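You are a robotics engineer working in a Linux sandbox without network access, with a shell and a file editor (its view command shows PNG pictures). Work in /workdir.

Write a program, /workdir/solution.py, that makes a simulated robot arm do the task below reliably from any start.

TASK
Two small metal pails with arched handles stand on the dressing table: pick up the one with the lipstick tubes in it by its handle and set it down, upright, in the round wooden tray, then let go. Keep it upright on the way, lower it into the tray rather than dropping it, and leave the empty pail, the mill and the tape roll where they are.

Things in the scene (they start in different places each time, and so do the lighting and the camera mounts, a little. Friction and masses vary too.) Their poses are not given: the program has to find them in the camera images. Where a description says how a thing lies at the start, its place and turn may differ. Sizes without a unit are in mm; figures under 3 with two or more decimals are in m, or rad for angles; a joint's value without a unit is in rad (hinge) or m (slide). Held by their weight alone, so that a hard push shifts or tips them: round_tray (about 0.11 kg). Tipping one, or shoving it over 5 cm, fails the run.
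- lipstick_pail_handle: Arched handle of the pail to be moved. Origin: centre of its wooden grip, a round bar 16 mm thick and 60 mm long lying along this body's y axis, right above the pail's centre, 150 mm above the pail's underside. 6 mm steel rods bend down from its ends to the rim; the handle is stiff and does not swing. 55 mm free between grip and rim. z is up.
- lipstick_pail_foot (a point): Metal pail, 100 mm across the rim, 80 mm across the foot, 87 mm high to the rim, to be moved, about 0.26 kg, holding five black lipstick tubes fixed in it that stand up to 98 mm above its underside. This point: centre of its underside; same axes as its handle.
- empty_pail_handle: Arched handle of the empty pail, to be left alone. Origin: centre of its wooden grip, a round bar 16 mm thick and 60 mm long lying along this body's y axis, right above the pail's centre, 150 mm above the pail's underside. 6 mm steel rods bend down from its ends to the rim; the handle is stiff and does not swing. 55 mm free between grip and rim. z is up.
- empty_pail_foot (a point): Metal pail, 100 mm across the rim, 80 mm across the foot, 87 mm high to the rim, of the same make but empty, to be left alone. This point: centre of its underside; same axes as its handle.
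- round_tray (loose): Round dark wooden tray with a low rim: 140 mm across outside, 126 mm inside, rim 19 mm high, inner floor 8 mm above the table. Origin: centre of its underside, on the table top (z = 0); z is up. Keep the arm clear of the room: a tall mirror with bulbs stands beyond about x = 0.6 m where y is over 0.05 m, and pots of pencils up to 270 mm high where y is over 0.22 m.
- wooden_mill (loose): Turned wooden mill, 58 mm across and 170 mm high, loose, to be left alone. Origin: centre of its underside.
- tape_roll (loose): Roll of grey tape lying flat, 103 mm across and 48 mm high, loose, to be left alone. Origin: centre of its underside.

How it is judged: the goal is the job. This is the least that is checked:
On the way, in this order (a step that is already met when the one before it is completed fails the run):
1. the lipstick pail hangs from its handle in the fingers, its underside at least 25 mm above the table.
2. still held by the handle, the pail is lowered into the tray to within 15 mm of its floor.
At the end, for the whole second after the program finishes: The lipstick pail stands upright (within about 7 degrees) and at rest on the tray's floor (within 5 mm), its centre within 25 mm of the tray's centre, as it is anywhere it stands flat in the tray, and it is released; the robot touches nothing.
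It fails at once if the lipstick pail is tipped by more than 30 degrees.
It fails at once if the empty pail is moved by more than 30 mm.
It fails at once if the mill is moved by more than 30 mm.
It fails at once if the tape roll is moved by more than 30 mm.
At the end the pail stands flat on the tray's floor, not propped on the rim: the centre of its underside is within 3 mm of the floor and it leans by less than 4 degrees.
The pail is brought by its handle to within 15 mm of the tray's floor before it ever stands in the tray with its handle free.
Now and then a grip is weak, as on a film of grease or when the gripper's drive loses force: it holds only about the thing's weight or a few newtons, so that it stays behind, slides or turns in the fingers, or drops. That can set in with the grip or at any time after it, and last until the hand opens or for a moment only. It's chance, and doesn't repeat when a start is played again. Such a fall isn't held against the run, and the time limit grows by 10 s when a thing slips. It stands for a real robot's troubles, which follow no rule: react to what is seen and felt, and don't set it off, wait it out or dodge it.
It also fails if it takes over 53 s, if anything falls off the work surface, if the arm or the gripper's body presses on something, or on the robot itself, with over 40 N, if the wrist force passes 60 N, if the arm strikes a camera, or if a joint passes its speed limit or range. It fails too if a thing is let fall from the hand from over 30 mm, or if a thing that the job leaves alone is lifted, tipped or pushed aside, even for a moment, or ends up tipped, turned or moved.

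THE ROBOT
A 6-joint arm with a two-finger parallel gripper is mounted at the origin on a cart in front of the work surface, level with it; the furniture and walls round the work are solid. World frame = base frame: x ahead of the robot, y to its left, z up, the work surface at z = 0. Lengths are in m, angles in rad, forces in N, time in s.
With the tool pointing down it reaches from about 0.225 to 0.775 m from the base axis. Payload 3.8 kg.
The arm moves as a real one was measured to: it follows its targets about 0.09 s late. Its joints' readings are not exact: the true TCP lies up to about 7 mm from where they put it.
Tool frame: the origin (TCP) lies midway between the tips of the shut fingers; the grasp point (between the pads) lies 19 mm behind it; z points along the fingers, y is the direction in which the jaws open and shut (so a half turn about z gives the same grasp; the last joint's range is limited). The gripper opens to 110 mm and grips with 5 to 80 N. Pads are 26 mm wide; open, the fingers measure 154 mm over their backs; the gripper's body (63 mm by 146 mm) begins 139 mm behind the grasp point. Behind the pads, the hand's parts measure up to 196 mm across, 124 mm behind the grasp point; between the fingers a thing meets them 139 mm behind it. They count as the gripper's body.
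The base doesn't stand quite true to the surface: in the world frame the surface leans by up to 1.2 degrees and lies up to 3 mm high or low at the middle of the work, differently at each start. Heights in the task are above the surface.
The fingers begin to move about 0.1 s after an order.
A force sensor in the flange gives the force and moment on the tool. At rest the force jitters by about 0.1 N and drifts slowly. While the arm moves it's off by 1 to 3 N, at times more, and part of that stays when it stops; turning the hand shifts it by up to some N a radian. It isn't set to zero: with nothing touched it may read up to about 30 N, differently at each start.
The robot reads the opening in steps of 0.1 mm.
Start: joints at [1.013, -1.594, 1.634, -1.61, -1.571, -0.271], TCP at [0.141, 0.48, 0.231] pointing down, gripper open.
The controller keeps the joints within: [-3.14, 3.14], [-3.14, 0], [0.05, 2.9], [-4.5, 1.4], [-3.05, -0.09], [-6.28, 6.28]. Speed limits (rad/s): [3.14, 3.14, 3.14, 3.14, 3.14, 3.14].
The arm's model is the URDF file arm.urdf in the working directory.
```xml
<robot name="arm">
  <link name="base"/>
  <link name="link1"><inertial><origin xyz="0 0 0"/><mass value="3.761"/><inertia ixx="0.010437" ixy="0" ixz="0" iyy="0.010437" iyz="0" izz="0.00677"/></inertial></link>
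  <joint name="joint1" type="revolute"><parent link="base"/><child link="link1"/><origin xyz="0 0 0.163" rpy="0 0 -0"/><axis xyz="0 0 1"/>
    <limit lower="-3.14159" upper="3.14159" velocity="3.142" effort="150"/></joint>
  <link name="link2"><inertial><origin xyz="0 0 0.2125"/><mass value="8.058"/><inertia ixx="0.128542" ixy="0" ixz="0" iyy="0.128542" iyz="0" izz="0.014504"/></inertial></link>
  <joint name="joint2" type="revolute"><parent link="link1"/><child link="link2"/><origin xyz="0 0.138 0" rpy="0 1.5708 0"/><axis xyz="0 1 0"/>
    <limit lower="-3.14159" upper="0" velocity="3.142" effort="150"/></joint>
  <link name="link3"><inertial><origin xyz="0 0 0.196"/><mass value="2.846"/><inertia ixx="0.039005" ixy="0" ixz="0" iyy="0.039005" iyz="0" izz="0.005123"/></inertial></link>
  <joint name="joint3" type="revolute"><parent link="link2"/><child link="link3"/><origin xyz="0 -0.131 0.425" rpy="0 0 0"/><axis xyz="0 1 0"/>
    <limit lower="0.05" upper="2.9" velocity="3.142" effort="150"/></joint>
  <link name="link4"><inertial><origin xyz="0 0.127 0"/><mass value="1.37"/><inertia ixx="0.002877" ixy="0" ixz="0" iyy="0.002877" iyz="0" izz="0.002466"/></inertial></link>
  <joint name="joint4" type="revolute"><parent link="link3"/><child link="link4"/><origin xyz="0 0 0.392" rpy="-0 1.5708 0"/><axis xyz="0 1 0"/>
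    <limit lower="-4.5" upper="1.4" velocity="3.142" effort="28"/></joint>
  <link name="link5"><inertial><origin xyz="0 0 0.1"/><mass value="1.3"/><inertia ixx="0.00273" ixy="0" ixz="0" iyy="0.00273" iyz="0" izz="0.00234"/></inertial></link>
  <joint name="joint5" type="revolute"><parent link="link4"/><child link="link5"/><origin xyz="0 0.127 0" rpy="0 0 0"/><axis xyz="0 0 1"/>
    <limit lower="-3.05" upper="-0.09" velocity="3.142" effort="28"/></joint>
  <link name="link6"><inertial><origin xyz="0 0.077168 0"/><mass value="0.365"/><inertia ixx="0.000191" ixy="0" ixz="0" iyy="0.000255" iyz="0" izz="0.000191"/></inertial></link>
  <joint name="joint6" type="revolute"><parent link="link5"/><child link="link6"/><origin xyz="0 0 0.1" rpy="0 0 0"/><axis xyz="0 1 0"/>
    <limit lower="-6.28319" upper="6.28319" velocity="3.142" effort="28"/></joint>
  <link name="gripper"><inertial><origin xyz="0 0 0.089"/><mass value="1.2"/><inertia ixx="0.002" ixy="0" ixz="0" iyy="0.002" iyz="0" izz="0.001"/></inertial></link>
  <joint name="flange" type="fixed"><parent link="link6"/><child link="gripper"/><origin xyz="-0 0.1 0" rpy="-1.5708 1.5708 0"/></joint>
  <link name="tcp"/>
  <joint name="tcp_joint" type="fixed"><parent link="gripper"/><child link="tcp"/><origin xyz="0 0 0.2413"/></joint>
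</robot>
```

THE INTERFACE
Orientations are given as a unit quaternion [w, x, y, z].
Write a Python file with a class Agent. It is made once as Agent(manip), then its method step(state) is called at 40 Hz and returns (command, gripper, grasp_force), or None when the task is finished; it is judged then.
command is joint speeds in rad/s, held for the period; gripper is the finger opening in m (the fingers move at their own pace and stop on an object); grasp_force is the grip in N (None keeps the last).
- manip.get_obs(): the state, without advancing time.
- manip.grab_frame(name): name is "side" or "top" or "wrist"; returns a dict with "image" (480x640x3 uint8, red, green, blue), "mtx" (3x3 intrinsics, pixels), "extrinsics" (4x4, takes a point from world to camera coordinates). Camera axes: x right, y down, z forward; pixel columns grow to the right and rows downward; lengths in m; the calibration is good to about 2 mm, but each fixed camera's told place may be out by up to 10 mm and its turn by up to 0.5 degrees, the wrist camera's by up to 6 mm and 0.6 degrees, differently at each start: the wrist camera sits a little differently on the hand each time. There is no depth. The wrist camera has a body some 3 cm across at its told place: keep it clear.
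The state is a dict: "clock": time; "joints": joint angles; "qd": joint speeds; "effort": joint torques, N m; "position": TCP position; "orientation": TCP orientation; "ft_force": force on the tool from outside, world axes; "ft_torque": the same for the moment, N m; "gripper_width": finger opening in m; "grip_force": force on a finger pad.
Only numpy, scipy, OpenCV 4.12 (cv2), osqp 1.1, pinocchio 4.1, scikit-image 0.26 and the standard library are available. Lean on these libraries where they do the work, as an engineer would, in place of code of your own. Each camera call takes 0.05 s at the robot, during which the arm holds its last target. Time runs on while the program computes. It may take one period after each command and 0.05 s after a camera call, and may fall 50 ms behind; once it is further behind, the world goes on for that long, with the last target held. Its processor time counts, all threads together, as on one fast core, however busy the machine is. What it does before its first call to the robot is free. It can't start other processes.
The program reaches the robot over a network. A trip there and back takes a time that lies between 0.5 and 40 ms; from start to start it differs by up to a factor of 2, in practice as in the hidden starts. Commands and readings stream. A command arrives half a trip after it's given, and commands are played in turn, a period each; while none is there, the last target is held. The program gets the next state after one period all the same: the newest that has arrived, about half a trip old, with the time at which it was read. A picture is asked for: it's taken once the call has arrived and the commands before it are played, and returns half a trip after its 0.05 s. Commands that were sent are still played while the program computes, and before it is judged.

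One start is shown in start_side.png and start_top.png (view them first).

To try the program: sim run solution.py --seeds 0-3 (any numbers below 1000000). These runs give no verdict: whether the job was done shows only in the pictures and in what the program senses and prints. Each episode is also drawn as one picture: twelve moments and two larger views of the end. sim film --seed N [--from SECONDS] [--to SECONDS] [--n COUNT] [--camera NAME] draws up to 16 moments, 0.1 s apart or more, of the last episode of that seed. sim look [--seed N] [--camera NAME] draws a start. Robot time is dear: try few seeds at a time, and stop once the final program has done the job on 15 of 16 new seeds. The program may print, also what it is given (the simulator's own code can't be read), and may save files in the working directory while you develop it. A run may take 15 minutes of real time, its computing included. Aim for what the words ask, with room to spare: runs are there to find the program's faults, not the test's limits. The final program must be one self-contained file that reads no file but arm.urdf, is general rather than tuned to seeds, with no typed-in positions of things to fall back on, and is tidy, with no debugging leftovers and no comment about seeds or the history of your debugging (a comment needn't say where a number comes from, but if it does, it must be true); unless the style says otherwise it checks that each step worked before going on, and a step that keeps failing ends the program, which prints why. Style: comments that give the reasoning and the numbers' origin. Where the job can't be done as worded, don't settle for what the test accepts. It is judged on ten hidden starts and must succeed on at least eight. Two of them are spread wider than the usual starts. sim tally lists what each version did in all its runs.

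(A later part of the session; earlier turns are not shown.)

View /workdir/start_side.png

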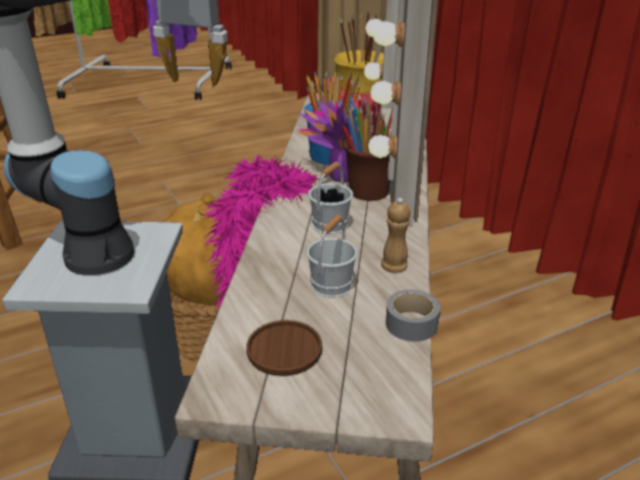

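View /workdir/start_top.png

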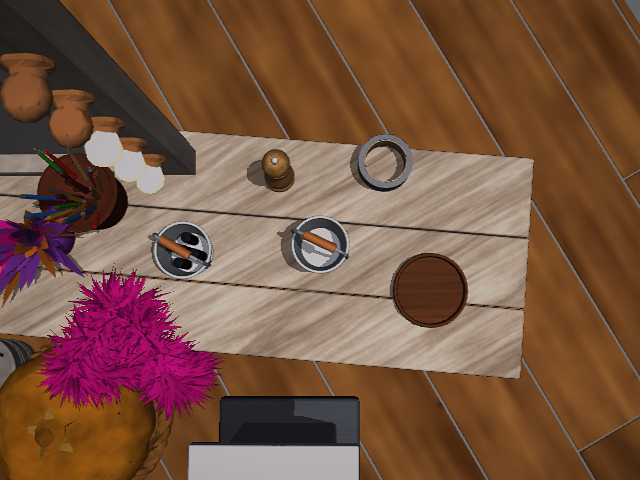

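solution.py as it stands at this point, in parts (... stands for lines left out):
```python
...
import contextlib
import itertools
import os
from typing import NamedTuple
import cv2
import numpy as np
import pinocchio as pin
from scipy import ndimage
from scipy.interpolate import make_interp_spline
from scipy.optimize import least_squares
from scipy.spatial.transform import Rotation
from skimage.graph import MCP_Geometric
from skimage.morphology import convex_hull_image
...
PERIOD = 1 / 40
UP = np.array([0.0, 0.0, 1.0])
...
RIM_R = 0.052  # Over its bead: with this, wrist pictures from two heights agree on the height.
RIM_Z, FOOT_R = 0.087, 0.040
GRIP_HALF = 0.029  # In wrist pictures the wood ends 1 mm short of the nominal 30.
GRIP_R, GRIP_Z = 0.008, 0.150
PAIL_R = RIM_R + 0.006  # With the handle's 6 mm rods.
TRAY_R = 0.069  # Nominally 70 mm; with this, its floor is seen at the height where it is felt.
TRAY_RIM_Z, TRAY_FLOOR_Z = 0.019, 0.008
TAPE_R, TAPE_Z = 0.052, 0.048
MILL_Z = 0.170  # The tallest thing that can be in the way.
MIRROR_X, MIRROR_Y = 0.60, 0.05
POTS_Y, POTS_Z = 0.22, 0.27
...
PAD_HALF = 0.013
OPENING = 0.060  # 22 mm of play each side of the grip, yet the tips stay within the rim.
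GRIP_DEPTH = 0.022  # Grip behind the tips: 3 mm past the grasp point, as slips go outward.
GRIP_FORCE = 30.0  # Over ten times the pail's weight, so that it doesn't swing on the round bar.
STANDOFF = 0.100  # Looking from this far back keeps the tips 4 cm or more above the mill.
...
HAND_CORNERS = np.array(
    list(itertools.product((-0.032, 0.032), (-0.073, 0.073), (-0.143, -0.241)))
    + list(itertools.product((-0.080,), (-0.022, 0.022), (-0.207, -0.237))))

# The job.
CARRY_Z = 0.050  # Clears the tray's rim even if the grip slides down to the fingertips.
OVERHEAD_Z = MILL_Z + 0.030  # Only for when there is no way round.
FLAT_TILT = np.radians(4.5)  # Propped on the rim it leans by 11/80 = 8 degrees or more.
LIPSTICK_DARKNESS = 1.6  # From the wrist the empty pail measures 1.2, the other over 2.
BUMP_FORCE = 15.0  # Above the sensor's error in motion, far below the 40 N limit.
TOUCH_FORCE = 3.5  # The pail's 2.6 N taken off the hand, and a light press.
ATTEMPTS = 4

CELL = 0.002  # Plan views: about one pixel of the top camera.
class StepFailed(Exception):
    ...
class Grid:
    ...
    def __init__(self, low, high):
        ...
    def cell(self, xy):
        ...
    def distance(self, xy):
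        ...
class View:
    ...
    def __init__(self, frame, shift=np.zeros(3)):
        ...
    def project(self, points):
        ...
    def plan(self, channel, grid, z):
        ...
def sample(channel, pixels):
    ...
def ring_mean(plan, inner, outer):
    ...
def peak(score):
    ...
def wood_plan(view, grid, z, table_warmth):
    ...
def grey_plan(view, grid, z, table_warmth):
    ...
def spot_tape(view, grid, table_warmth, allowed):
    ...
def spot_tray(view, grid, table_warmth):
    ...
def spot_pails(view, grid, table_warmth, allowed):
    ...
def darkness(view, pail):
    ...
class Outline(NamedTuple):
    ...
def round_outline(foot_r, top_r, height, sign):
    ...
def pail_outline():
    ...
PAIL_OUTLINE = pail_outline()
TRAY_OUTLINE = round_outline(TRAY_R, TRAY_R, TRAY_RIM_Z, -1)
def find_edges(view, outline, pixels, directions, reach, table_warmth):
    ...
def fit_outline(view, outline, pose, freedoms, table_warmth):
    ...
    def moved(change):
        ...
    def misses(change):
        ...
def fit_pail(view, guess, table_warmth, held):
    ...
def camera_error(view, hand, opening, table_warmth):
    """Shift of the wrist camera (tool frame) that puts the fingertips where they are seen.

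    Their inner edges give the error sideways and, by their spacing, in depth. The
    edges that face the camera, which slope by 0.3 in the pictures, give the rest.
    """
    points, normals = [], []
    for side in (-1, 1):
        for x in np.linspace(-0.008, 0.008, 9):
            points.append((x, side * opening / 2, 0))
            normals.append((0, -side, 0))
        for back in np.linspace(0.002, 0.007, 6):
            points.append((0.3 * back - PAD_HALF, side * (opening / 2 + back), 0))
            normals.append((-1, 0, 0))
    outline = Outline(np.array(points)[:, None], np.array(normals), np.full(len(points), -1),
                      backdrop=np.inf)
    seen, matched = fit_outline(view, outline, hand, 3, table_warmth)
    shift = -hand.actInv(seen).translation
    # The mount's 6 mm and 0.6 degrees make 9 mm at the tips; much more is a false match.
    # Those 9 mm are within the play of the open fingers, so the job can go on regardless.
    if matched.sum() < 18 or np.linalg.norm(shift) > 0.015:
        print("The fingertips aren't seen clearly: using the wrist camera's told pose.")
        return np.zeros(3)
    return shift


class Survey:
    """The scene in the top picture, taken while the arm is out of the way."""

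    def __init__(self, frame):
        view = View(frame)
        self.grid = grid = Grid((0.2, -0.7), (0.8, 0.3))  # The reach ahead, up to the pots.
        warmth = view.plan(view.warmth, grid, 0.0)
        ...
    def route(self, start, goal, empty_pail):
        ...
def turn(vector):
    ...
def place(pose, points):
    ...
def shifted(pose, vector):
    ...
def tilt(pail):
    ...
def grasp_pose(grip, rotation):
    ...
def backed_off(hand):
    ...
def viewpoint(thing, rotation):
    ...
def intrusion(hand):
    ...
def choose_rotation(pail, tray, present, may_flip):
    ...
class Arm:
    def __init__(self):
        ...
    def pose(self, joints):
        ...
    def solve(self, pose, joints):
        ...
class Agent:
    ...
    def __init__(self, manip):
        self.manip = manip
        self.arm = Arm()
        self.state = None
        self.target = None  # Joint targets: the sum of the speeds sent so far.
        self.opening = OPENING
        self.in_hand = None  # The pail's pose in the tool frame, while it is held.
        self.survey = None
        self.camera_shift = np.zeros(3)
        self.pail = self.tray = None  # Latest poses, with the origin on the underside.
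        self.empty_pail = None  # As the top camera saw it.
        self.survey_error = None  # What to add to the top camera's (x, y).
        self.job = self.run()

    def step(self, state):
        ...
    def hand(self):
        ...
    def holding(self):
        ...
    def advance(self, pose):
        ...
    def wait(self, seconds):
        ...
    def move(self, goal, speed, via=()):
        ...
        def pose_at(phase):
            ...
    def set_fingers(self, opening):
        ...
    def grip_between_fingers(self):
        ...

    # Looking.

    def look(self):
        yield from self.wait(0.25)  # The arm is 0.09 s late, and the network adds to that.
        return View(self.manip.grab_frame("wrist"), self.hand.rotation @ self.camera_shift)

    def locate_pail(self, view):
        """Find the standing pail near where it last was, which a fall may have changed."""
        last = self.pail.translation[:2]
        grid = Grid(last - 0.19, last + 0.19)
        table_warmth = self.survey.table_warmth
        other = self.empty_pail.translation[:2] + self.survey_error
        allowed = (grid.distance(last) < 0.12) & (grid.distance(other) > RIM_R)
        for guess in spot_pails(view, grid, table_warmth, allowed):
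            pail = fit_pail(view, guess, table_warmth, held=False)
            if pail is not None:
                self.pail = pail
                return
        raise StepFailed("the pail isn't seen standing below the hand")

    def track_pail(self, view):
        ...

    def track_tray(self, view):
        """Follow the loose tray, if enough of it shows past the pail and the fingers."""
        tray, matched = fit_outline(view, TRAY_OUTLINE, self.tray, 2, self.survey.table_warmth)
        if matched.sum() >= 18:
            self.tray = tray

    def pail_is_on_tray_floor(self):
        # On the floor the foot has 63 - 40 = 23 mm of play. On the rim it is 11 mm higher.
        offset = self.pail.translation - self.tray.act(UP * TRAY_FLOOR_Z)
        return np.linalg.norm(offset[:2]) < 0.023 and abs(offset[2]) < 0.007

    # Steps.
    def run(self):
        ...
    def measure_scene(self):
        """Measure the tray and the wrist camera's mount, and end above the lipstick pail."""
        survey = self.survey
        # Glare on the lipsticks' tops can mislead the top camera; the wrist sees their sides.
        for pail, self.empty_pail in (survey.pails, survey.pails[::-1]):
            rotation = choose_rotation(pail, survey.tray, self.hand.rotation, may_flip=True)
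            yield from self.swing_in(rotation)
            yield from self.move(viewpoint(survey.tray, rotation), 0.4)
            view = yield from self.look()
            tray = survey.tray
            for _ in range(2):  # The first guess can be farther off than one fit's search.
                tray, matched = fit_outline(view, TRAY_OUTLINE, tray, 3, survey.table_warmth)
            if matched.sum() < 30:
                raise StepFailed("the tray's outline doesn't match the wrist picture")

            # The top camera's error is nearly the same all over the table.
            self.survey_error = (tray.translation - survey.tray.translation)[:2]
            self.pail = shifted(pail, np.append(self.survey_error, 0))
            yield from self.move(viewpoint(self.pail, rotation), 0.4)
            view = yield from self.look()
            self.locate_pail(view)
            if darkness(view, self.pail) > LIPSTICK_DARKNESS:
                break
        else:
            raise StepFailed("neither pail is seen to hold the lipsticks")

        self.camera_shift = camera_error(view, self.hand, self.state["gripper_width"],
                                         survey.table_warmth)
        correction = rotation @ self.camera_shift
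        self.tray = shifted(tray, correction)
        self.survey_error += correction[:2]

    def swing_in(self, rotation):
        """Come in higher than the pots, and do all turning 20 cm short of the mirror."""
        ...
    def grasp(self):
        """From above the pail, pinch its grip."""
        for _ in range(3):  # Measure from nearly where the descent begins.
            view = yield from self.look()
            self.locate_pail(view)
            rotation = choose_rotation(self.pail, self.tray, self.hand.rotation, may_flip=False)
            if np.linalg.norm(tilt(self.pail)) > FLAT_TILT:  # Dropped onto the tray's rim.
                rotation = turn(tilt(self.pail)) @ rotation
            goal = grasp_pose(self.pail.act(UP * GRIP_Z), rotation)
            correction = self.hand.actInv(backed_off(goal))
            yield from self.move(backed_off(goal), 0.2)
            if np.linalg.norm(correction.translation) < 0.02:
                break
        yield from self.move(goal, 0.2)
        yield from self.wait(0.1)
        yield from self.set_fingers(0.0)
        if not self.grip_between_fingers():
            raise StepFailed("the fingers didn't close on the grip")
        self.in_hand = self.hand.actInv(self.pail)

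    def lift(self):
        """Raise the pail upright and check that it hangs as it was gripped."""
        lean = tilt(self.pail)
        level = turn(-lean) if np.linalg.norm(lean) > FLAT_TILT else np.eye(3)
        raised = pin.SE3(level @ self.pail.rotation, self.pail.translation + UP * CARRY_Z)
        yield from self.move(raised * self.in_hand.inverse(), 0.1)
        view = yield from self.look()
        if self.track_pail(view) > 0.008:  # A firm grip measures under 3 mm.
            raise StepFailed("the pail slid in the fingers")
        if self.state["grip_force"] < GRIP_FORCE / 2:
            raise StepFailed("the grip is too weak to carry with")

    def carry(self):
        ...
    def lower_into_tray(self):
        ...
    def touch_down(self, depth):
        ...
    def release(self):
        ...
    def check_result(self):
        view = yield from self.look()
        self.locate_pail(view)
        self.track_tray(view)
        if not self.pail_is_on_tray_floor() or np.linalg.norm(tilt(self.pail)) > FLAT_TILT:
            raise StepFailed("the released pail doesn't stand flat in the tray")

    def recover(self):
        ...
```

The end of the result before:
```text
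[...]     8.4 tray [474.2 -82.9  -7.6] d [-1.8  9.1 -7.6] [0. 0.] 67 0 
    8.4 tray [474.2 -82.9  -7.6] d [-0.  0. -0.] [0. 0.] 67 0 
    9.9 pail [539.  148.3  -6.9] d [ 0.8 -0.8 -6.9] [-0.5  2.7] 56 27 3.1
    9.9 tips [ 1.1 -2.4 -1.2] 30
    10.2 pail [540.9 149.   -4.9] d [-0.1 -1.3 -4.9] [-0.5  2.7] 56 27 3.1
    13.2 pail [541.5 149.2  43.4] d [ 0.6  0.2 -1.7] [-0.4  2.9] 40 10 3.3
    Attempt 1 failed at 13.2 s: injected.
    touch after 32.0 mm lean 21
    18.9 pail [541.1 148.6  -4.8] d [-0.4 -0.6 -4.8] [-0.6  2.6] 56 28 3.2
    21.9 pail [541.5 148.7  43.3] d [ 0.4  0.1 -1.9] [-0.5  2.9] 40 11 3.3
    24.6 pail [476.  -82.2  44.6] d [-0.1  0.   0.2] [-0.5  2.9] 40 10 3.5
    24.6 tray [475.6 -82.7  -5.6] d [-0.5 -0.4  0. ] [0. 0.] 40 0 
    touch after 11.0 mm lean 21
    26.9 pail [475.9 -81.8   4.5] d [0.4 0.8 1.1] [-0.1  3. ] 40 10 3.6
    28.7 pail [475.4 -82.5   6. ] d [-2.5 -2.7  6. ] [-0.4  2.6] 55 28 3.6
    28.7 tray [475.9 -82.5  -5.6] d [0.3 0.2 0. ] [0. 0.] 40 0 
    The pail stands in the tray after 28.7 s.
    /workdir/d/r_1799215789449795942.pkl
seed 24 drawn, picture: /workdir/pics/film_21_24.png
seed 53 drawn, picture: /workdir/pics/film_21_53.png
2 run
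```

```bash
cd /workdir; cat > t10.py <<'E'
from solution import *
import solution as S_,pickle,glob
np.set_printoptions(precision=1,suppress=True,linewidth=170)
A=Arm();_f=fit_outline;last=[]
def g(*a):
    r=_f(*a);last[:]=[a,r];return r
S_.fit_outline=g;I=[]
for p in sorted(glob.glob('d/r_*')):
    fr,log=pickle.load(open(p,'rb'));S=Survey(fr[0][1]);out=[]
    for k,(st,f,q) in enumerate(fr[1:]):
        if st['gripper_width']<.04: continue
        v=View(f);sh=camera_error(v,A.pose(q),st['gripper_width'],S.table_warmth);out.append('%s%d'%(1e3*sh,last[1][1].sum()))
        if '791366945093' in p and k in(2,3):
            im=cv2.resize(f['image'][210:320,230:400,::-1],None,fx=5.5,fy=5.5,interpolation=cv2.INTER_NEAREST)
            for a,m in zip(v.project(place(last[1][0],last[0][1].points[:,0])),last[1][1]): cv2.circle(im,tuple(np.int32((a-(230,210)+.5)*5.5)),2,(0,255,0) if m else (0,0,255),-1)
            I.append(im)
    print(p[-12:-4],*out)
cv2.imwrite('m.png',np.hstack(I))
E
python t10.py
```

View /workdir/m.png

```text
65414326
27025691 [-4.5  0.   3.1]30 [-4.4 -0.1  2.7]30 [-4.6 -0.2  2. ]29 [-4.4  0.   3.2]30
59415529 [-4.7 -0.4  4.9]29 [-4.6 -0.4  5.1]30 [-4.6 -0.4  5.1]30 [-4.7 -0.4  5.2]30
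00449017 [-0.4 -3.7  4.7]30 [-0.5 -3.8  4.4]30 [-0.4 -3.7  4.9]30 [-0.4 -3.8  4.5]30
04345984 [ 4.  -0.3  0.8]29 [ 4.  -0.4  0.2]30 [ 4.  -0.4  0.2]30 [ 4.  -0.4  0.3]30
The fingertips aren't seen clearly: using the wrist camera's told pose.
34601337 [0. 0. 0.]18 [2.1 3.9 2.2]30 [2.  3.9 2.2]30 [1.9 3.8 2.3]28
20481766 [-0.2  3.  -0.7]29 [-0.2  3.  -0.6]30 [-0.2  3.  -0.8]30 [-0.1  3.  -0.5]30
04837565 [-3.9 -0.7  2.8]29 [-3.9 -0.6  3.4]30 [-3.9 -0.6  3.3]30 [-3.8 -0.6  3.5]30
99487915 [-0.4 -3.7  4.7]30 [-0.5 -3.7  4.4]30 [-0.4 -3.7  4.7]30 [-0.4 -3.7  4.9]30
50566488 [ 4.1 -6.3 -0.8]30 [ 4.3 -6.1  0.5]30 [ 4.3 -6.1  0.4]30 [ 4.3 -6.   0.5]30 [ 4.4 -6.   0.5]30
98071869 [ 1.9 -0.6 -3.8]30 [ 2.1 -0.7 -3.6]30 [ 2.  -0.7 -3.8]30 [ 2.  -0.7 -3.8]30 [ 2.1 -0.6 -3.5]30
31593933 [-4.6 -0.4  5.1]30 [-4.7 -0.3  5.4]30 [-4.6 -0.3  5.5]30 [-4.7 -0.4  5.7]30 [-4.6 -0.3  5.4]29 [-4.6 -0.3  5.5]30
95341290 [-4.4  0.   3.2]30 [-4.5 -0.1  2.5]30 [-4.4 -0.   2.9]30 [-4.3  0.   3.2]27 [-4.6  0.1  3. ]28 [-4.4  0.   3.2]30
The fingertips aren't seen clearly: using the wrist camera's told pose.
28893118 [0. 0. 0.]18 [2.1 3.9 2.3]30 [2.1 3.8 2.1]30 [2.1 3.8 2.2]30 [2.  3.7 2.2]30 [2.1 3.9 2.2]29
01393439 [ 3.9 -0.3  0.7]29 [ 4.  -0.4  0.3]30 [ 4.  -0.4  0. ]30 [ 3.9 -0.3  0.8]30 [ 3.9 -0.4  0.2]30
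49795942 [ 1.  -2.5 -1.7]30 [ 0.9 -2.6 -2.4]30 [ 1.1 -2.5 -1.7]30 [ 1.1 -2.4 -1.2]30 [ 1.1 -2.4 -1.2]30 [ 1.  -2.4 -1.2]30 [ 1.  -2.5 -2. ]30
The fingertips aren't seen clearly: using the wrist camera's told pose.
66945093 [ 4.  -6.3 -0.7]30 [ 4.1 -6.1 -0.2]30 [ 3.9 -6.5 -1.8]25 [ 5.2 -4.6  8.4]24 [0. 0. 0.]16 [ 4.1 -6.2 -0.3]28 [ 4.2 -6.2 -0. ]30
```

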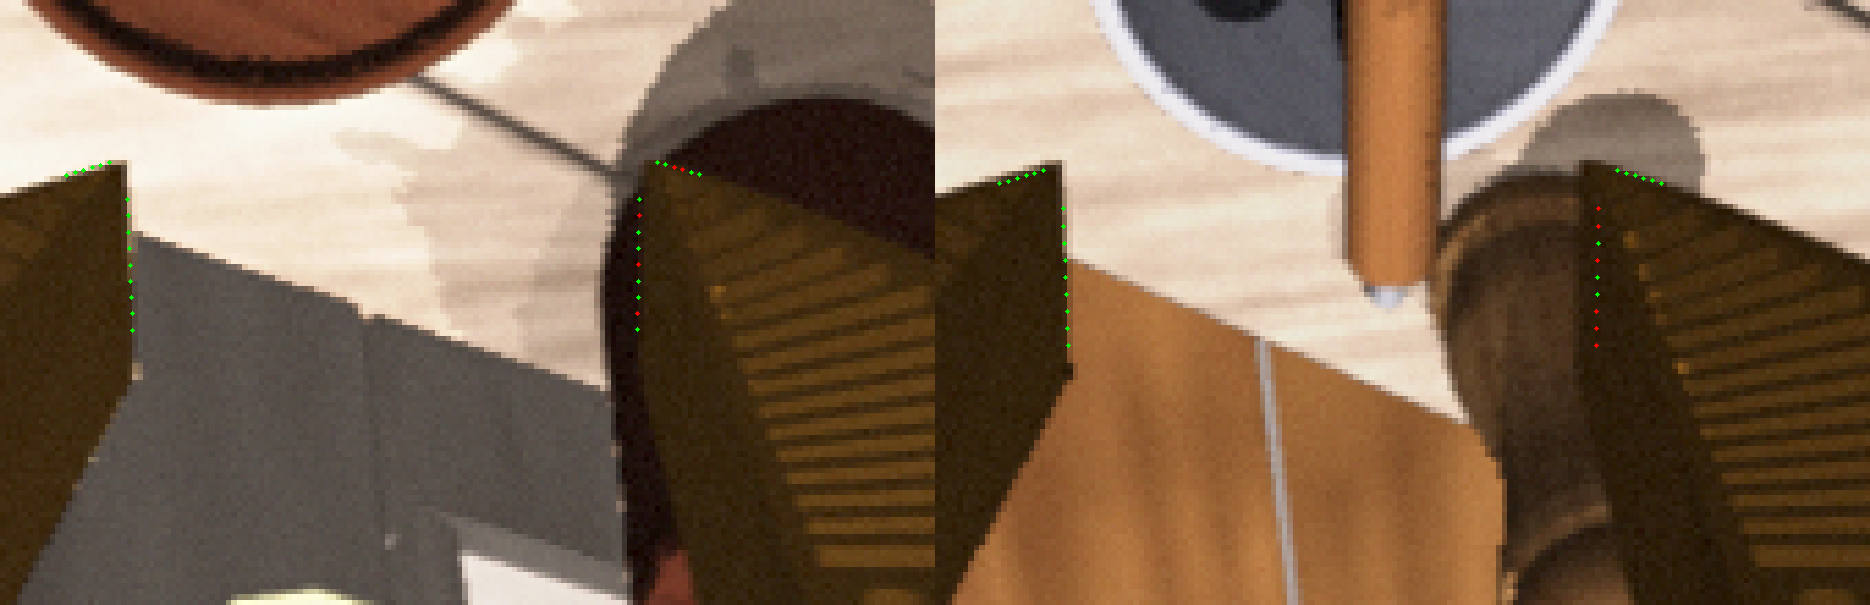

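```bash
cd /workdir; python - <<'E'
s=open('solution.py').read()
def rep(a,b):
    global s
    assert s.count(a)==1,a
    s=s.replace(a,b)
a=s.index("    shift = -hand.actInv(seen)");b=s.index("class Survey")
s=s[:a]+"    return -hand.actInv(seen).translation, matched.mean()\n\n\n"+s[b:]
rep('''that puts the fingertips where they are seen.
''','''that puts the fingertips where they are
    seen, and the share of their edges that matched.
''')
rep('''            view = yield from self.look()
            tray = survey.tray
''','''            view = yield from self.look()
            mounts.append(self.measure_mount(view))
            tray = survey.tray
''')
rep('''            view = yield from self.look()
            self.locate_pail(view)
            if darkness''','''            view = yield from self.look()
            mounts.append(self.measure_mount(view))
            self.locate_pail(view)
            if darkness''')
rep("        survey = self.survey\n","        survey, mounts = self.survey, []\n")
rep('''        self.camera_shift = camera_error(view, self.hand, self.state["gripper_width"],
                                         survey.table_warmth)
''','''        self.flat_tilt = tilt(self.pail)

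        # Dark wood behind a finger spoils its edge, so take the best picture. If none is
        # good, the mount's error (9 mm at the tips at most) is within the fingers' play.
        shift, share = max(mounts, key=lambda mount: mount[1])
        if share >= 0.9:
            self.camera_shift = shift
        else:
            print("The fingertips aren't seen clearly: using the wrist camera's told pose.")
''')
rep('''lipsticks")

        self.flat_tilt''','''lipsticks")
        self.flat_tilt''')
rep('''    def locate_pail(self''','''    def measure_mount(self, view):
        return camera_error(view, self.hand, self.state["gripper_width"], self.survey.table_warmth)

    def locate_pail(self''')
rep('''    def pail_is_on_tray_floor''','''    def pail_lean(self):
        """The pail's lean as a rotation vector, or zero if it is as good as flat."""
        lean = tilt(self.pail) - self.flat_tilt
        return lean if np.linalg.norm(lean) > FLAT_TILT else np.zeros(3)

    def pail_is_on_tray_floor''')
rep("FLAT_TILT = np.radians(4.5)  # Propped on the rim it leans by 11/80 = 8 degrees or more.","FLAT_TILT = np.radians(3.5)  # Half the lean of a pail propped on the 11 mm rim by one side.")
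rep("        self.empty_pail = None","        self.flat_tilt = None  # What the pail measures standing flat, from slope and camera.\n        self.empty_pail = None")
rep('''            if np.linalg.norm(tilt(self.pail)) > FLAT_TILT:  # Dropped onto the tray's rim.
                rotation = turn(tilt(self.pail)) @ rotation
''','''            rotation = turn(self.pail_lean()) @ rotation  # It may have fallen onto the tray's rim.
''')
rep('''        lean = tilt(self.pail)
        level = turn(-lean) if np.linalg.norm(lean) > FLAT_TILT else np.eye(3)
        raised = pin.SE3(level @ self.pail.rotation, self.pail.translation + UP * CARRY_Z)
''','''        raised = pin.SE3(turn(-self.pail_lean()) @ self.pail.rotation,
                         self.pail.translation + UP * CARRY_Z)
''')
rep("np.linalg.norm(tilt(self.pail)) > FLAT_TILT:\n            raise","self.pail_lean().any():\n            raise")
open('solution.py','w').write(s)
E
awk 'length>100' solution.py; cat solution.py
```

```text
"""Carry the lipstick pail by its handle into the round tray.

The top camera finds the things and the free table between them. Its told pose
can put them 2 cm out, so the wrist camera measures tray and pail again from
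close by. The pail is pinched by its grip, carried low round whatever is in the
way, lowered until the force sensor feels the tray, released and looked at once
more. If it slips on the way, it is found again and picked up anew.

Units are m, rad, N and s. Sizes are the task's unless a comment says otherwise.
"""
import contextlib
import itertools
import os
from typing import NamedTuple

import cv2
import numpy as np
import pinocchio as pin
from scipy import ndimage
from scipy.interpolate import make_interp_spline
from scipy.optimize import least_squares
from scipy.spatial.transform import Rotation
from skimage.graph import MCP_Geometric
from skimage.morphology import convex_hull_image

cv2.setNumThreads(1)  # The time of all threads is counted, so more of them gain nothing.

PERIOD = 1 / 40
UP = np.array([0.0, 0.0, 1.0])

# The things.
RIM_R = 0.052  # Over its bead: with this, wrist pictures from two heights agree on the height.
RIM_Z, FOOT_R = 0.087, 0.040
GRIP_HALF = 0.029  # In wrist pictures the wood ends 1 mm short of the nominal 30.
GRIP_R, GRIP_Z = 0.008, 0.150
PAIL_R = RIM_R + 0.006  # With the handle's 6 mm rods.
TRAY_R = 0.069  # Nominally 70 mm; with this, its floor is seen at the height where it is felt.
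TRAY_RIM_Z, TRAY_FLOOR_Z = 0.019, 0.008
TAPE_R, TAPE_Z = 0.052, 0.048
MILL_Z = 0.170  # The tallest thing that can be in the way.
MIRROR_X, MIRROR_Y = 0.60, 0.05
POTS_Y, POTS_Z = 0.22, 0.27

# The hand.
PAD_HALF = 0.013
OPENING = 0.060  # 22 mm of play each side of the grip, yet the tips stay within the rim.
GRIP_DEPTH = 0.022  # Grip behind the tips: 3 mm past the grasp point, as slips go outward.
GRIP_FORCE = 30.0  # Over ten times the pail's weight, so that it doesn't swing on the round bar.
STANDOFF = 0.100  # Looking from this far back keeps the tips 4 cm or more above the mill.
# Corners of the gripper's body and of the camera on it, in the tool frame.
HAND_CORNERS = np.array(
    list(itertools.product((-0.032, 0.032), (-0.073, 0.073), (-0.143, -0.241)))
    + list(itertools.product((-0.080,), (-0.022, 0.022), (-0.207, -0.237))))

# The job.
CARRY_Z = 0.050  # Clears the tray's rim even if the grip slides down to the fingertips.
OVERHEAD_Z = MILL_Z + 0.030  # Only for when there is no way round.
FLAT_TILT = np.radians(3.5)  # Half the lean of a pail propped on the 11 mm rim by one side.
LIPSTICK_DARKNESS = 1.6  # From the wrist the empty pail measures 1.2, the other over 2.
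BUMP_FORCE = 15.0  # Above the sensor's error in motion, far below the 40 N limit.
TOUCH_FORCE = 3.5  # The pail's 2.6 N taken off the hand, and a light press.
ATTEMPTS = 4

CELL = 0.002  # Plan views: about one pixel of the top camera.


class StepFailed(Exception):
    """A check didn't hold; the message says which."""


# ---------------------------------------------------------------- pictures

class Grid:
    """A horizontal raster in world x (first index) and y."""

    def __init__(self, low, high):
        self.low = np.asarray(low, float)
        self.shape = tuple(np.round((np.asarray(high) - self.low) / CELL).astype(int) + 1)
        self.xy = self.low + CELL * np.moveaxis(np.indices(self.shape), 0, -1)

    def cell(self, xy):
        index = np.round((xy - self.low) / CELL).astype(int)
        return tuple(np.clip(index, 0, np.array(self.shape) - 1))

    def distance(self, xy):
        return np.linalg.norm(self.xy - xy, axis=2)


class View:
    """A picture with its camera, optionally moved by `shift` from its told place.

    Ratios of colours hardly change in shadow. In the sample pictures the
    "warmth" log(red/blue) is near 0 on metal, 0.3 on the table and 0.6 to 1.2
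    on grips, tray, mill and floor, more on the fingers. The pink boa is as warm
    as wood, but nothing else on the table has a "pinkness" log(blue/green) near 0.3.
    """

    def __init__(self, frame, shift=np.zeros(3)):
        self.mtx = np.asarray(frame["mtx"])
        extrinsics = np.asarray(frame["extrinsics"])
        self.rotation = extrinsics[:3, :3]
        self.place = shift - self.rotation.T @ extrinsics[:3, 3]
        # The blur and the small offset keep noise in dark pixels out of the ratios.
        self.rgb = cv2.GaussianBlur(frame["image"].astype(np.float32), (0, 0), 0.7) + 4
        red, green, blue = np.moveaxis(self.rgb, -1, 0)
        # In strong light the table's red clips first, which would make it look like metal.
        # Its red is to its green about as green is to blue, so it can be restored from them.
        np.maximum(red, green * np.minimum(green / blue, 1.15), out=red)
        self.warmth = np.log(red / blue)
        self.pinkness = np.log(blue / green)

    def project(self, points):
        h = (points - self.place) @ (self.mtx @ self.rotation).T
        return h[..., :2] / h[..., 2:]

    def plan(self, channel, grid, z):
        """The channel as it would look from straight above if all lay at height z."""
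        return sample(channel, self.project(np.dstack([grid.xy, np.full(grid.shape, z)])))


def sample(channel, pixels):
    return cv2.remap(channel, pixels.astype(np.float32), None, cv2.INTER_LINEAR,
                     borderMode=cv2.BORDER_REPLICATE)


def ring_mean(plan, inner, outer):
    """For each cell, the mean over a ring around it."""
    n = int(outer / CELL) + 1
    radius = CELL * np.hypot(*np.mgrid[-n:n + 1, -n:n + 1])
    kernel = ((radius >= inner) & (radius <= outer)).astype(np.float32)
    return cv2.filter2D(plan.astype(np.float32), -1, kernel / kernel.sum())


def peak(score):
    return np.unravel_index(score.argmax(), score.shape)


def wood_plan(view, grid, z, table_warmth):
    return ((view.plan(view.warmth, grid, z) > table_warmth + 0.17)
            & (view.plan(view.pinkness, grid, z) < 0.3))


def grey_plan(view, grid, z, table_warmth):
    """From 0 on the table to 1 on grey things; graded, as glare brings the two closer."""
    return np.clip((table_warmth - view.plan(view.warmth, grid, z)) / 0.25, 0, 1)


def spot_tape(view, grid, table_warmth, allowed):
    """The place (x, y) of the tape roll: a hollow grey ring."""
    grey = grey_plan(view, grid, TAPE_Z, table_warmth)
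    score = allowed * (ring_mean(grey, TAPE_R - 0.010, TAPE_R - 0.002) - ring_mean(grey, 0, 0.025)
                       - ring_mean(grey, TAPE_R + 0.004, TAPE_R + 0.012))
    if score.max() < 0.35:
        raise StepFailed("no tape roll in the top picture")
    return grid.xy[peak(score)]


def spot_tray(view, grid, table_warmth):
    """Rough pose of the tray: a wooden disc of its size with no wood around it."""
    wood = wood_plan(view, grid, TRAY_RIM_Z, table_warmth)
    score = ring_mean(wood, 0, TRAY_R - 0.004) - ring_mean(wood, TRAY_R + 0.004, TRAY_R + 0.014)
    score[grid.xy[..., 1] > POTS_Y] = 0  # One of the pots is round and brown too.
    best = peak(score)
    if score[best] < 0.5:
        raise StepFailed("no tray in the top picture")
    return pin.SE3(np.eye(3), np.append(grid.xy[best], 0.0))


def spot_pails(view, grid, table_warmth, allowed):
    """Rough poses of pails, the clearest first: metal rings with a wooden grip over the middle."""
    metal = grey_plan(view, grid, RIM_Z, table_warmth)
    wood = wood_plan(view, grid, GRIP_Z, table_warmth)
    score = (ring_mean(metal, RIM_R - 0.012, RIM_R - 0.002)
             - ring_mean(metal, RIM_R + 0.004, RIM_R + 0.012))
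    # A grip covers a third of the circle through its ends. The tape roll is a grey
    # ring as well, but it has no grip and is hollow.
    score *= (ring_mean(wood, 0, GRIP_HALF) > 0.15) & (ring_mean(metal, 0, 0.032) > 0.18) & allowed
    poses = []
    while len(poses) < 4 and score.max() > 0.25:
        centre = grid.xy[peak(score)]
        distance = grid.distance(centre)
        score[distance < 2 * FOOT_R] = 0
        blobs, _ = ndimage.label(wood & (distance < GRIP_HALF))
        grip = grid.xy[blobs == np.bincount(blobs[blobs > 0]).argmax()]
        along = np.linalg.eigh(np.cov(grip.T))[1][:, 1]
        poses.append(pin.SE3(turn(UP * np.arctan2(-along[0], along[1])), np.append(centre, 0.0)))
    return poses


def darkness(view, pail):
    """How many times darker than its inner wall the darkest things in a pail are.
    Judged in red, where even a shaded grip is no darker than the wall."""
    centre = pail.act(UP * RIM_Z)
    grid = Grid(centre[:2] - RIM_R, centre[:2] + RIM_R)
    red = view.plan(view.rgb, grid, centre[2])[..., 0]
    radius = grid.distance(centre[:2])
    wall = np.percentile(red[(radius > 0.040) & (radius < 0.047)], 35)
    return wall / np.percentile(red[radius < 0.036], 3)


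class Outline(NamedTuple):
    """Places on a thing's silhouette, in its own frame."""
    points: np.ndarray  # (n, k, 3): of each k, the one that shows outermost is the silhouette.
    normals: np.ndarray  # (n, 3), outward.
    signs: np.ndarray  # (n,): +1 where the outside is warmer than the thing, else -1.
    backdrop: float = 0.3  # How much warmer than the table it may be outside a wooden edge.


def round_outline(foot_r, top_r, height, sign):
    angles = np.linspace(0, 2 * np.pi, 72, endpoint=False)
    normals = np.column_stack([np.cos(angles), np.sin(angles), np.zeros_like(angles)])
    points = [normals * (foot_r + s * (top_r - foot_r)) + UP * s * height
              for s in np.linspace(0, 1, 5)]
    return Outline(np.stack(points, axis=1), normals, np.full(len(angles), sign))


def pail_outline():
    """The body's outline, then the grip's two sides and two ends."""
    points, normals = [], []
    for side in (-1, 1):
        for y in np.linspace(-0.026, 0.026, 10):
            points.append([(side * GRIP_R * np.cos(a), y, GRIP_Z + GRIP_R * np.sin(a))
                           for a in np.linspace(-0.6, 0.6, 5)])
            normals.append((side, 0, 0))
        for x in (-0.0055, -0.0045, 0.0045, 0.0055):  # Beside the rod that leaves the end.
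            points.append([(x, side * GRIP_HALF, GRIP_Z + s * np.sqrt(GRIP_R ** 2 - x ** 2))
                           for s in np.linspace(-1, 1, 5)])
            normals.append((0, side, 0))
    grip = points, normals, np.full(len(points), -1)
    body = round_outline(FOOT_R, RIM_R, RIM_Z, 1)
    return Outline(*map(np.concatenate, zip(body[:3], grip)))


PAIL_OUTLINE = pail_outline()
TRAY_OUTLINE = round_outline(TRAY_R, TRAY_R, TRAY_RIM_Z, -1)


def find_edges(view, outline, pixels, directions, reach, table_warmth):
    """Offsets along the directions to the thing's edge, and whether there is one."""
    step, gap = 0.25, 8  # Colours are compared 8 samples = 2 pixels to either side.
    offsets = step * np.arange(-reach / step - gap, reach / step + gap + 1)
    rgb = sample(view.rgb, pixels[:, None] + offsets[:, None] * directions[:, None])
    warmth = np.log(rgb[..., 0] / rgb[..., 2]) - table_warmth
    inside, outside = warmth[:, :-2 * gap], warmth[:, 2 * gap:]
    # Metal must be cooler than the table and wood warmer. Wood against the fingers
    # doesn't count: they are so dark that their noise would pass for edges.
    signs = outline.signs[:, None]
    credible = np.where(signs > 0, inside < -0.08, (inside > 0.17) & (outside < outline.backdrop))
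    contrast = signs * (outside - inside) * credible
    # Any clear edge will do equally well; of several, the nearest is the likeliest.
    merit = np.minimum(contrast, 0.2) + 0.05 * contrast - 0.004 * abs(offsets[gap:-gap])
    rows, best = np.arange(len(pixels)), merit.argmax(axis=1)
    # The edge is where the colour is half of each side's. Halfway in warmth would
    # lie towards the darker side and falsify the size, which gives the distance.
    window = rgb[rows[:, None], best[:, None] + np.arange(2 * gap + 1)]
    mix = window[:, 0] + window[:, -1]
    excess = np.log(window[..., 0] / window[..., 2] * (mix[:, 2] / mix[:, 0])[:, None])
    within = np.clip(0.5 - signs * excess / 0.02, 0, 1).sum(axis=1)
    return offsets[best] + step * (within - 0.5), contrast[rows, best] > 0.10


def fit_outline(view, outline, pose, freedoms, table_warmth):
    """Refine the first `freedoms` of (x, y, z, three turns) so that the outline meets
    the picture's edges. Returns the pose and which places matched within 1.2 pixels."""
    def moved(change):
        change = np.pad(change, (0, 6 - freedoms))
        return pin.SE3(turn(change[3:]) @ pose.rotation, pose.translation + change[:3])

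    def misses(change):
        return np.sum((view.project(place(moved(change), points)) - edges) * directions, axis=1)

    for reach in (14, 8, 4, 3):
        options = view.project(place(pose, outline.points))
        directions = view.project(place(pose, outline.points[:, 0] + 0.001 * outline.normals))
        directions -= options[:, 0]
        directions /= np.linalg.norm(directions, axis=1, keepdims=True)
        outermost = (np.arange(len(options)),
                     np.einsum("nkj,nj->nk", options, directions).argmax(axis=1))
        points, pixels = outline.points[outermost], options[outermost]
        offsets, found = find_edges(view, outline, pixels, directions, reach, table_warmth)
        edges = pixels + offsets[:, None] * directions
        # The second part holds still whatever the visible edges leave undecided.
        scale = np.array([0.01, 0.01, 0.01, 0.1, 0.1, 0.1])[:freedoms]
        change = least_squares(lambda c: np.append(misses(c)[found], 0.3 * c / scale),
                               np.zeros(freedoms), x_scale=scale, loss="cauchy",
                               f_scale=reach / 6, max_nfev=12).x
        pose, matched = moved(change), found & (abs(misses(change)) < 1.2)
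    return pose, matched


def fit_pail(view, guess, table_warmth, held):
    """The pail's pose, or None if the picture doesn't bear it out."""
    # Between flat pads it can't turn about the vertical. Shut fingers hide about
    # half the body's 72 places and most of the grip's 28.
    freedoms, body, grip = (5, 22, 0) if held else (6, 36, 12)
    pose, matched = fit_outline(view, PAIL_OUTLINE, guess, freedoms, table_warmth)
    return pose if matched[:72].sum() >= body and matched[72:].sum() >= grip else None


def camera_error(view, hand, opening, table_warmth):
    """Shift of the wrist camera (tool frame) that puts the fingertips where they are
    seen, and the share of their edges that matched.

    Their inner edges give the error sideways and, by their spacing, in depth. The
    edges that face the camera, which slope by 0.3 in the pictures, give the rest.
    """
    points, normals = [], []
    for side in (-1, 1):
        for x in np.linspace(-0.008, 0.008, 9):
            points.append((x, side * opening / 2, 0))
            normals.append((0, -side, 0))
        for back in np.linspace(0.002, 0.007, 6):
            points.append((0.3 * back - PAD_HALF, side * (opening / 2 + back), 0))
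< truncated lines 314-510 >
...e(self, pose):
        """One period's joint speeds that bring the target to the pose."""
        joints = self.arm.solve(pose, self.target)
        speeds = (joints - self.target) / PERIOD
        if abs(speeds).max() > 2.9:  # The limit is 3.14.
            raise StepFailed("a joint would have to turn too fast")
        self.target = joints
        if self.holding and self.grip_between_fingers():
            self.pail = pose * self.in_hand
        return speeds

    def wait(self, seconds):
        for _ in range(round(seconds / PERIOD)):
            yield np.zeros(6)

    def move(self, goal, speed, via=()):
        """Go smoothly through `via` to the goal, at most at about `speed`.
        Brakes and fails on a bump, or when the pail leaves the fingers."""
        start = self.hand
        points = np.array([start.translation, *via, goal.translation])
        legs = np.linalg.norm(np.diff(points, axis=0), axis=1) + 1e-6
        curve = make_interp_spline(np.append(0, np.cumsum(legs)) / legs.sum(), points,
                                   k=min(2, len(legs)))
        twist = pin.log3(goal.rotation @ start.rotation.T)

        def pose_at(phase):
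            s = phase ** 3 * (10 - 15 * phase + 6 * phase ** 2)
            return pin.SE3(turn(s * twist) @ start.rotation, curve(s))

        # This minimum-jerk law peaks at 1.875 times its mean speed and accelerates by at
        # most 5.8 length / time^2. A dry run keeps the joints under 2 rad/s as well.
        joints = [self.target]
        for phase in np.linspace(0, 1, 21)[1:]:
            joints.append(self.arm.solve(pose_at(phase), joints[-1]))
        duration = max(1.875 * legs.sum() / speed, 20 * abs(np.diff(joints, axis=0)).max() / 2.0,
                       np.sqrt(5.8 * legs.sum() / (0.6 if self.holding else 1.5)), 0.2)
        usual_force = np.array(self.state["ft_force"])
        phase, pace, trouble = 0.0, 1.0, None
        while phase < 1 and pace > 0:
            phase = min(phase + pace * PERIOD / duration, 1.0)
            yield self.advance(pose_at(phase))
            # The sensor's zero wanders as the hand moves, so follow it over half a second.
            jump = self.state["ft_force"] - usual_force
            usual_force += jump * PERIOD / 0.5
            if np.linalg.norm(jump) > BUMP_FORCE:
                trouble = trouble or "the hand bumped into something"
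            if self.holding and not self.grip_between_fingers():
                trouble = trouble or "the pail slipped out of the fingers"
            if trouble:
                pace -= 0.25
        if trouble:
            raise StepFailed(trouble)

    def set_fingers(self, opening):
        """Order an opening and wait until the fingers have stopped."""
        self.opening = opening
        yield from self.wait(0.25)  # They start about 0.1 s after the order arrives.
        for _ in range(15):
            before = self.state["gripper_width"]
            yield from self.wait(0.1)
            if abs(self.state["gripper_width"] - before) < 0.0003:
                break

    def grip_between_fingers(self):
        # The pads give, so the 16 mm grip reads 13 mm, and less once it has slid towards
        # the tips. Only nearly shut fingers mean that it is gone and that they may open.
        return 0.004 < self.state["gripper_width"] < 2 * GRIP_R + 0.007

    # Looking.

    def look(self):
        yield from self.wait(0.25)  # The arm is 0.09 s late, and the network adds to that.
        return View(self.manip.grab_frame("wrist"), self.hand.rotation @ self.camera_shift)

    def measure_mount(self, view):
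        return camera_error(view, self.hand, self.state["gripper_width"], self.survey.table_warmth)

    def locate_pail(self, view):
        """Find the standing pail near where it last was, which a fall may have changed."""
        last = self.pail.translation[:2]
        grid = Grid(last - 0.19, last + 0.19)
        table_warmth = self.survey.table_warmth
        other = self.empty_pail.translation[:2] + self.survey_error
        allowed = (grid.distance(last) < 0.12) & (grid.distance(other) > RIM_R)
        for guess in spot_pails(view, grid, table_warmth, allowed):
            pail = fit_pail(view, guess, table_warmth, held=False)
            if pail is not None:
                self.pail = pail
                return
        raise StepFailed("the pail isn't seen standing below the hand")

    def track_pail(self, view):
        """Measure the held pail. Returns how far its grip has moved in the fingers."""
        if not self.grip_between_fingers():
            raise StepFailed("the pail slipped out of the fingers")
        expected = self.hand * self.in_hand
        pail = fit_pail(view, expected, self.survey.table_warmth, held=True)
        if pail is None:
            raise StepFailed("the pail isn't seen hanging in the fingers")
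        self.pail, self.in_hand = pail, self.hand.actInv(pail)
        return np.linalg.norm(self.pail.act(UP * GRIP_Z) - expected.act(UP * GRIP_Z))

    def track_tray(self, view):
        """Follow the loose tray, if enough of it shows past the pail and the fingers."""
        tray, matched = fit_outline(view, TRAY_OUTLINE, self.tray, 2, self.survey.table_warmth)
        if matched.sum() >= 18:
            self.tray = tray

    def pail_lean(self):
        """The pail's lean as a rotation vector, or zero if it is as good as flat."""
        lean = tilt(self.pail) - self.flat_tilt
        return lean if np.linalg.norm(lean) > FLAT_TILT else np.zeros(3)

    def pail_is_on_tray_floor(self):
        # On the floor the foot has 63 - 40 = 23 mm of play. On the rim it is 11 mm higher.
        offset = self.pail.translation - self.tray.act(UP * TRAY_FLOOR_Z)
        return np.linalg.norm(offset[:2]) < 0.023 and abs(offset[2]) < 0.007

    # Steps.

    def run(self):
        self.target = np.array(self.state["joints"], float)
        self.survey = Survey(self.manip.grab_frame("top"))
        for attempt in range(1, ATTEMPTS + 1):
            try:
                if self.tray is None:
                    yield from self.measure_scene()
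                yield from self.grasp()
                yield from self.lift()
                yield from self.carry()
                yield from self.lower_into_tray()
                yield from self.release()
                yield from self.check_result()
                print(f"The pail stands in the tray after {self.state['clock']:.1f} s.")
                return
            except StepFailed as failure:
                print(f"Attempt {attempt} failed at {self.state['clock']:.1f} s: {failure}.")
                if self.tray is not None:
                    yield from self.recover()
        raise StepFailed(f"the pail wasn't set down properly in {ATTEMPTS} attempts")

    def measure_scene(self):
        """Measure the tray and the wrist camera's mount, and end above the lipstick pail."""
        survey, mounts = self.survey, []
        # Glare on the lipsticks' tops can mislead the top camera; the wrist sees their sides.
        for pail, self.empty_pail in (survey.pails, survey.pails[::-1]):
            rotation = choose_rotation(pail, survey.tray, self.hand.rotation, may_flip=True)
            yield from self.swing_in(rotation)
            yield from self.move(viewpoint(survey.tray, rotation), 0.4)
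            view = yield from self.look()
            mounts.append(self.measure_mount(view))
            tray = survey.tray
            for _ in range(2):  # The first guess can be farther off than one fit's search.
                tray, matched = fit_outline(view, TRAY_OUTLINE, tray, 3, survey.table_warmth)
            if matched.sum() < 30:
                raise StepFailed("the tray's outline doesn't match the wrist picture")

            # The top camera's error is nearly the same all over the table.
            self.survey_error = (tray.translation - survey.tray.translation)[:2]
            self.pail = shifted(pail, np.append(self.survey_error, 0))
            yield from self.move(viewpoint(self.pail, rotation), 0.4)
            view = yield from self.look()
            mounts.append(self.measure_mount(view))
            self.locate_pail(view)
            if darkness(view, self.pail) > LIPSTICK_DARKNESS:
                break
        else:
            raise StepFailed("neither pail is seen to hold the lipsticks")
        self.flat_tilt = tilt(self.pail)

        # Dark wood behind a finger spoils its edge, so take the best picture. If none is
        # good, the mount's error (9 mm at the tips at most) is within the fingers' play.
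        shift, share = max(mounts, key=lambda mount: mount[1])
        if share >= 0.9:
            self.camera_shift = shift
        else:
            print("The fingertips aren't seen clearly: using the wrist camera's told pose.")
        correction = rotation @ self.camera_shift
        self.tray = shifted(tray, correction)
        self.survey_error += correction[:2]

    def swing_in(self, rotation):
        """Come in higher than the pots, and do all turning 20 cm short of the mirror."""
        x, y, _ = self.survey.tray.translation
        entry = np.array([min(x, MIRROR_X - 0.2), np.clip(y, -0.1, 0.1), POTS_Z + 0.03])
        if self.hand.translation[0] > entry[0]:
            yield from self.move(pin.SE3(self.hand.rotation, entry), 0.4)
        halfway = (self.hand.translation + entry) / 2
        halfway[2] = POTS_Z + 0.05
        yield from self.move(pin.SE3(rotation, entry), 0.5, via=[halfway])

    def grasp(self):
        """From above the pail, pinch its grip."""
        for _ in range(3):  # Measure from nearly where the descent begins.
            view = yield from self.look()
            self.locate_pail(view)
            rotation = choose_rotation(self.pail, self.tray, self.hand.rotation, may_flip=False)
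            rotation = turn(self.pail_lean()) @ rotation  # It may have fallen onto the tray's rim.
            goal = grasp_pose(self.pail.act(UP * GRIP_Z), rotation)
            correction = self.hand.actInv(backed_off(goal))
            yield from self.move(backed_off(goal), 0.2)
            if np.linalg.norm(correction.translation) < 0.02:
                break
        yield from self.move(goal, 0.2)
        yield from self.wait(0.1)
        yield from self.set_fingers(0.0)
        if not self.grip_between_fingers():
            raise StepFailed("the fingers didn't close on the grip")
        self.in_hand = self.hand.actInv(self.pail)

    def lift(self):
        """Raise the pail upright and check that it hangs as it was gripped."""
        raised = pin.SE3(turn(-self.pail_lean()) @ self.pail.rotation,
                         self.pail.translation + UP * CARRY_Z)
        yield from self.move(raised * self.in_hand.inverse(), 0.1)
        view = yield from self.look()
        if self.track_pail(view) > 0.008:  # A firm grip measures under 3 mm.
            raise StepFailed("the pail slid in the fingers")
        if self.state["grip_force"] < GRIP_FORCE / 2:
            raise StepFailed("the grip is too weak to carry with")

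    def carry(self):
        """Bring the pail over the tray: low if there is a way, so that a slip does no harm."""
        start, goal = self.pail.translation.copy(), self.tray.translation + UP * CARRY_Z
        hand = self.hand
        route = self.survey.route(start[:2] - self.survey_error, goal[:2] - self.survey_error,
                                  self.empty_pail)
        if route is None:
            over = UP * (OVERHEAD_Z - CARRY_Z)
            yield from self.move(shifted(hand, over), 0.2)
            yield from self.move(shifted(hand, goal - start + over), 0.25)
            yield from self.move(shifted(hand, goal - start), 0.2)
        else:  # The height follows the table's slope from one end to the other.
            feet = np.column_stack([route + self.survey_error,
                                    np.linspace(start[2], goal[2], len(route))])
            yield from self.move(shifted(hand, goal - start), 0.2,
                                 via=hand.translation + feet[1:-1] - start)

    def lower_into_tray(self):
        """Aim with the pail as it hangs now, even if it has slid, and set it down."""
        view = yield from self.look()
        self.track_pail(view)
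        self.track_tray(view)
        # Go freely to 12 mm above the floor, which is more than the camera's error.
        near = self.tray.act(UP * (TRAY_FLOOR_Z + 0.012))
        yield from self.move(shifted(self.hand, near - self.pail.translation), 0.08)
        yield from self.touch_down(0.024)
        view = yield from self.look()
        self.track_pail(view)
        if not self.pail_is_on_tray_floor():
            raise StepFailed("the pail didn't come down on the tray's floor")

    def touch_down(self, depth):
        """Sink until the pail is supported, by `depth` at most."""
        speed = 0.010  # The arm's delay lets the force grow to about 12 N at this speed.
        yield from self.wait(0.2)
        forces = []
        for _ in range(round(depth / (speed * PERIOD))):
            forces.append(self.state["ft_force"][2])
            if (forces[-1] - np.median(forces[-40:]) > TOUCH_FORCE
                    or not self.grip_between_fingers()):
                break
            yield self.advance(shifted(self.hand, -UP * speed * PERIOD))

    def release(self):
        """Open, and withdraw along the fingers to where the pail can be looked at."""
        self.in_hand = None
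        yield from self.set_fingers(OPENING)
        if self.state["gripper_width"] < OPENING - 0.01:
            raise StepFailed("the fingers didn't open")
        hand = self.hand
        rise = self.tray.translation[2] + GRIP_Z - GRIP_DEPTH + STANDOFF - hand.translation[2]
        axis = hand.rotation[:, 2]
        yield from self.move(shifted(hand, axis * max(rise, 0) / axis[2]), 0.2)

    def check_result(self):
        view = yield from self.look()
        self.locate_pail(view)
        self.track_tray(view)
        if not self.pail_is_on_tray_floor() or self.pail_lean().any():
            raise StepFailed("the released pail doesn't stand flat in the tray")

    def recover(self):
        """Put the pail down if it is still held, and get back to looking at it."""
        if self.holding and self.grip_between_fingers():
            offset = self.tray.translation - self.pail.translation
            if -offset[2] > 2 * CARRY_Z:  # Overhead, the tray is the place known to be free.
                yield from self.move(shifted(self.hand, offset * (1, 1, 0)), 0.1)
            # It may hang lower than last seen by as much as the grip can slide.
            free = max(-offset[2] - GRIP_DEPTH - TRAY_FLOOR_Z, 0)
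            with contextlib.suppress(StepFailed):  # Landed or dropped: either way, let go.
                yield from self.move(shifted(self.hand, -UP * free), 0.08)
                yield from self.touch_down(-offset[2] - free + 0.015)
        yield from self.release()
```

```bash
cd /workdir; python - <<'E'
s=open('solution.py').read()
def rep(a,b):
    global s
    assert s.count(a)==1,a
    s=s.replace(a,b)
rep("keeps the tips 4 cm or more above the mill","keeps the tips some 4 cm above the mill")
rep('"""Bring the pail over the tray: low if there is a way, so that a slip does no harm."""','"""Bring the pail over the tray: low if there is a way, so that a fall is short."""')
rep('''        for pail, self.empty_pail in (survey.pails, survey.pails[::-1]):
''','''        for pail, other in (survey.pails, survey.pails[::-1]):
            self.empty_pail = other
''')
open('solution.py','w').write(s)
E
sim run solution.py --seeds 1000-1007
```

```text
seed 1000: ran (19.29 s, 0.14 s of it while the program computed)
  peaks (forces smoothed over 0.04 s; joint_speed as a share of its limit): {'wrist_N': 11.11, 'joint_speed': 0.41}
  printed:
    The pail stands in the tray after 17.9 s.
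seed 1001: ran (16.1 s, 0.12 s of it while the program computed)
  peaks (forces smoothed over 0.04 s; joint_speed as a share of its limit): {'wrist_N': 11.4, 'joint_speed': 0.5}
  printed:
    The pail stands in the tray after 14.7 s.
seed 1002: ran (20.61 s, 0.12 s of it while the program computed)
  peaks (forces smoothed over 0.04 s; joint_speed as a share of its limit): {'wrist_N': 9.7, 'joint_speed': 0.63}
  printed:
    The pail stands in the tray after 19.2 s.
seed 1003: ran (15.83 s, 0.14 s of it while the program computed)
  peaks (forces smoothed over 0.04 s; joint_speed as a share of its limit): {'wrist_N': 11.12, 'joint_speed': 0.61}
  printed:
    The pail stands in the tray after 14.4 s.
seed 1004: ran (15.78 s, 0.09 s of it while the program computed)
  peaks (forces smoothed over 0.04 s; joint_speed as a share of its limit): {'wrist_N': 12.58, 'joint_speed': 0.5}
  printed:
    The pail stands in the tray after 14.4 s.
seed 1005: ran (18.58 s, 0.12 s of it while the program computed)
  peaks (forces smoothed over 0.04 s; joint_speed as a share of its limit): {'wrist_N': 10.3, 'joint_speed': 0.5}
  printed:
    The pail stands in the tray after 17.2 s.
seed 1006: ran (16.67 s, 0.11 s of it while the program computed)
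  peaks (forces smoothed over 0.04 s; joint_speed as a share of its limit): {'wrist_N': 9.15, 'joint_speed': 0.64}
  printed:
    The pail stands in the tray after 15.3 s.
seed 1007: ran (17.42 s, 0.13 s of it while the program computed)
  peaks (forces smoothed over 0.04 s; joint_speed as a share of its limit): {'wrist_N': 10.61, 'joint_speed': 0.47}
  printed:
    The pail stands in the tray after 16.0 s.
seed 1000 drawn, picture: /workdir/pics/film_29_1000.png
seed 1001 drawn, picture: /workdir/pics/film_29_1001.png
seed 1002 drawn, picture: /workdir/pics/film_29_1002.png
seed 1003 drawn, picture: /workdir/pics/film_29_1003.png
seed 1004 drawn, picture: /workdir/pics/film_29_1004.png
seed 1005 drawn, picture: /workdir/pics/film_29_1005.png
seed 1006 drawn, picture: /workdir/pics/film_29_1006.png
seed 1007 drawn, picture: /workdir/pics/film_29_1007.png
8 run
```

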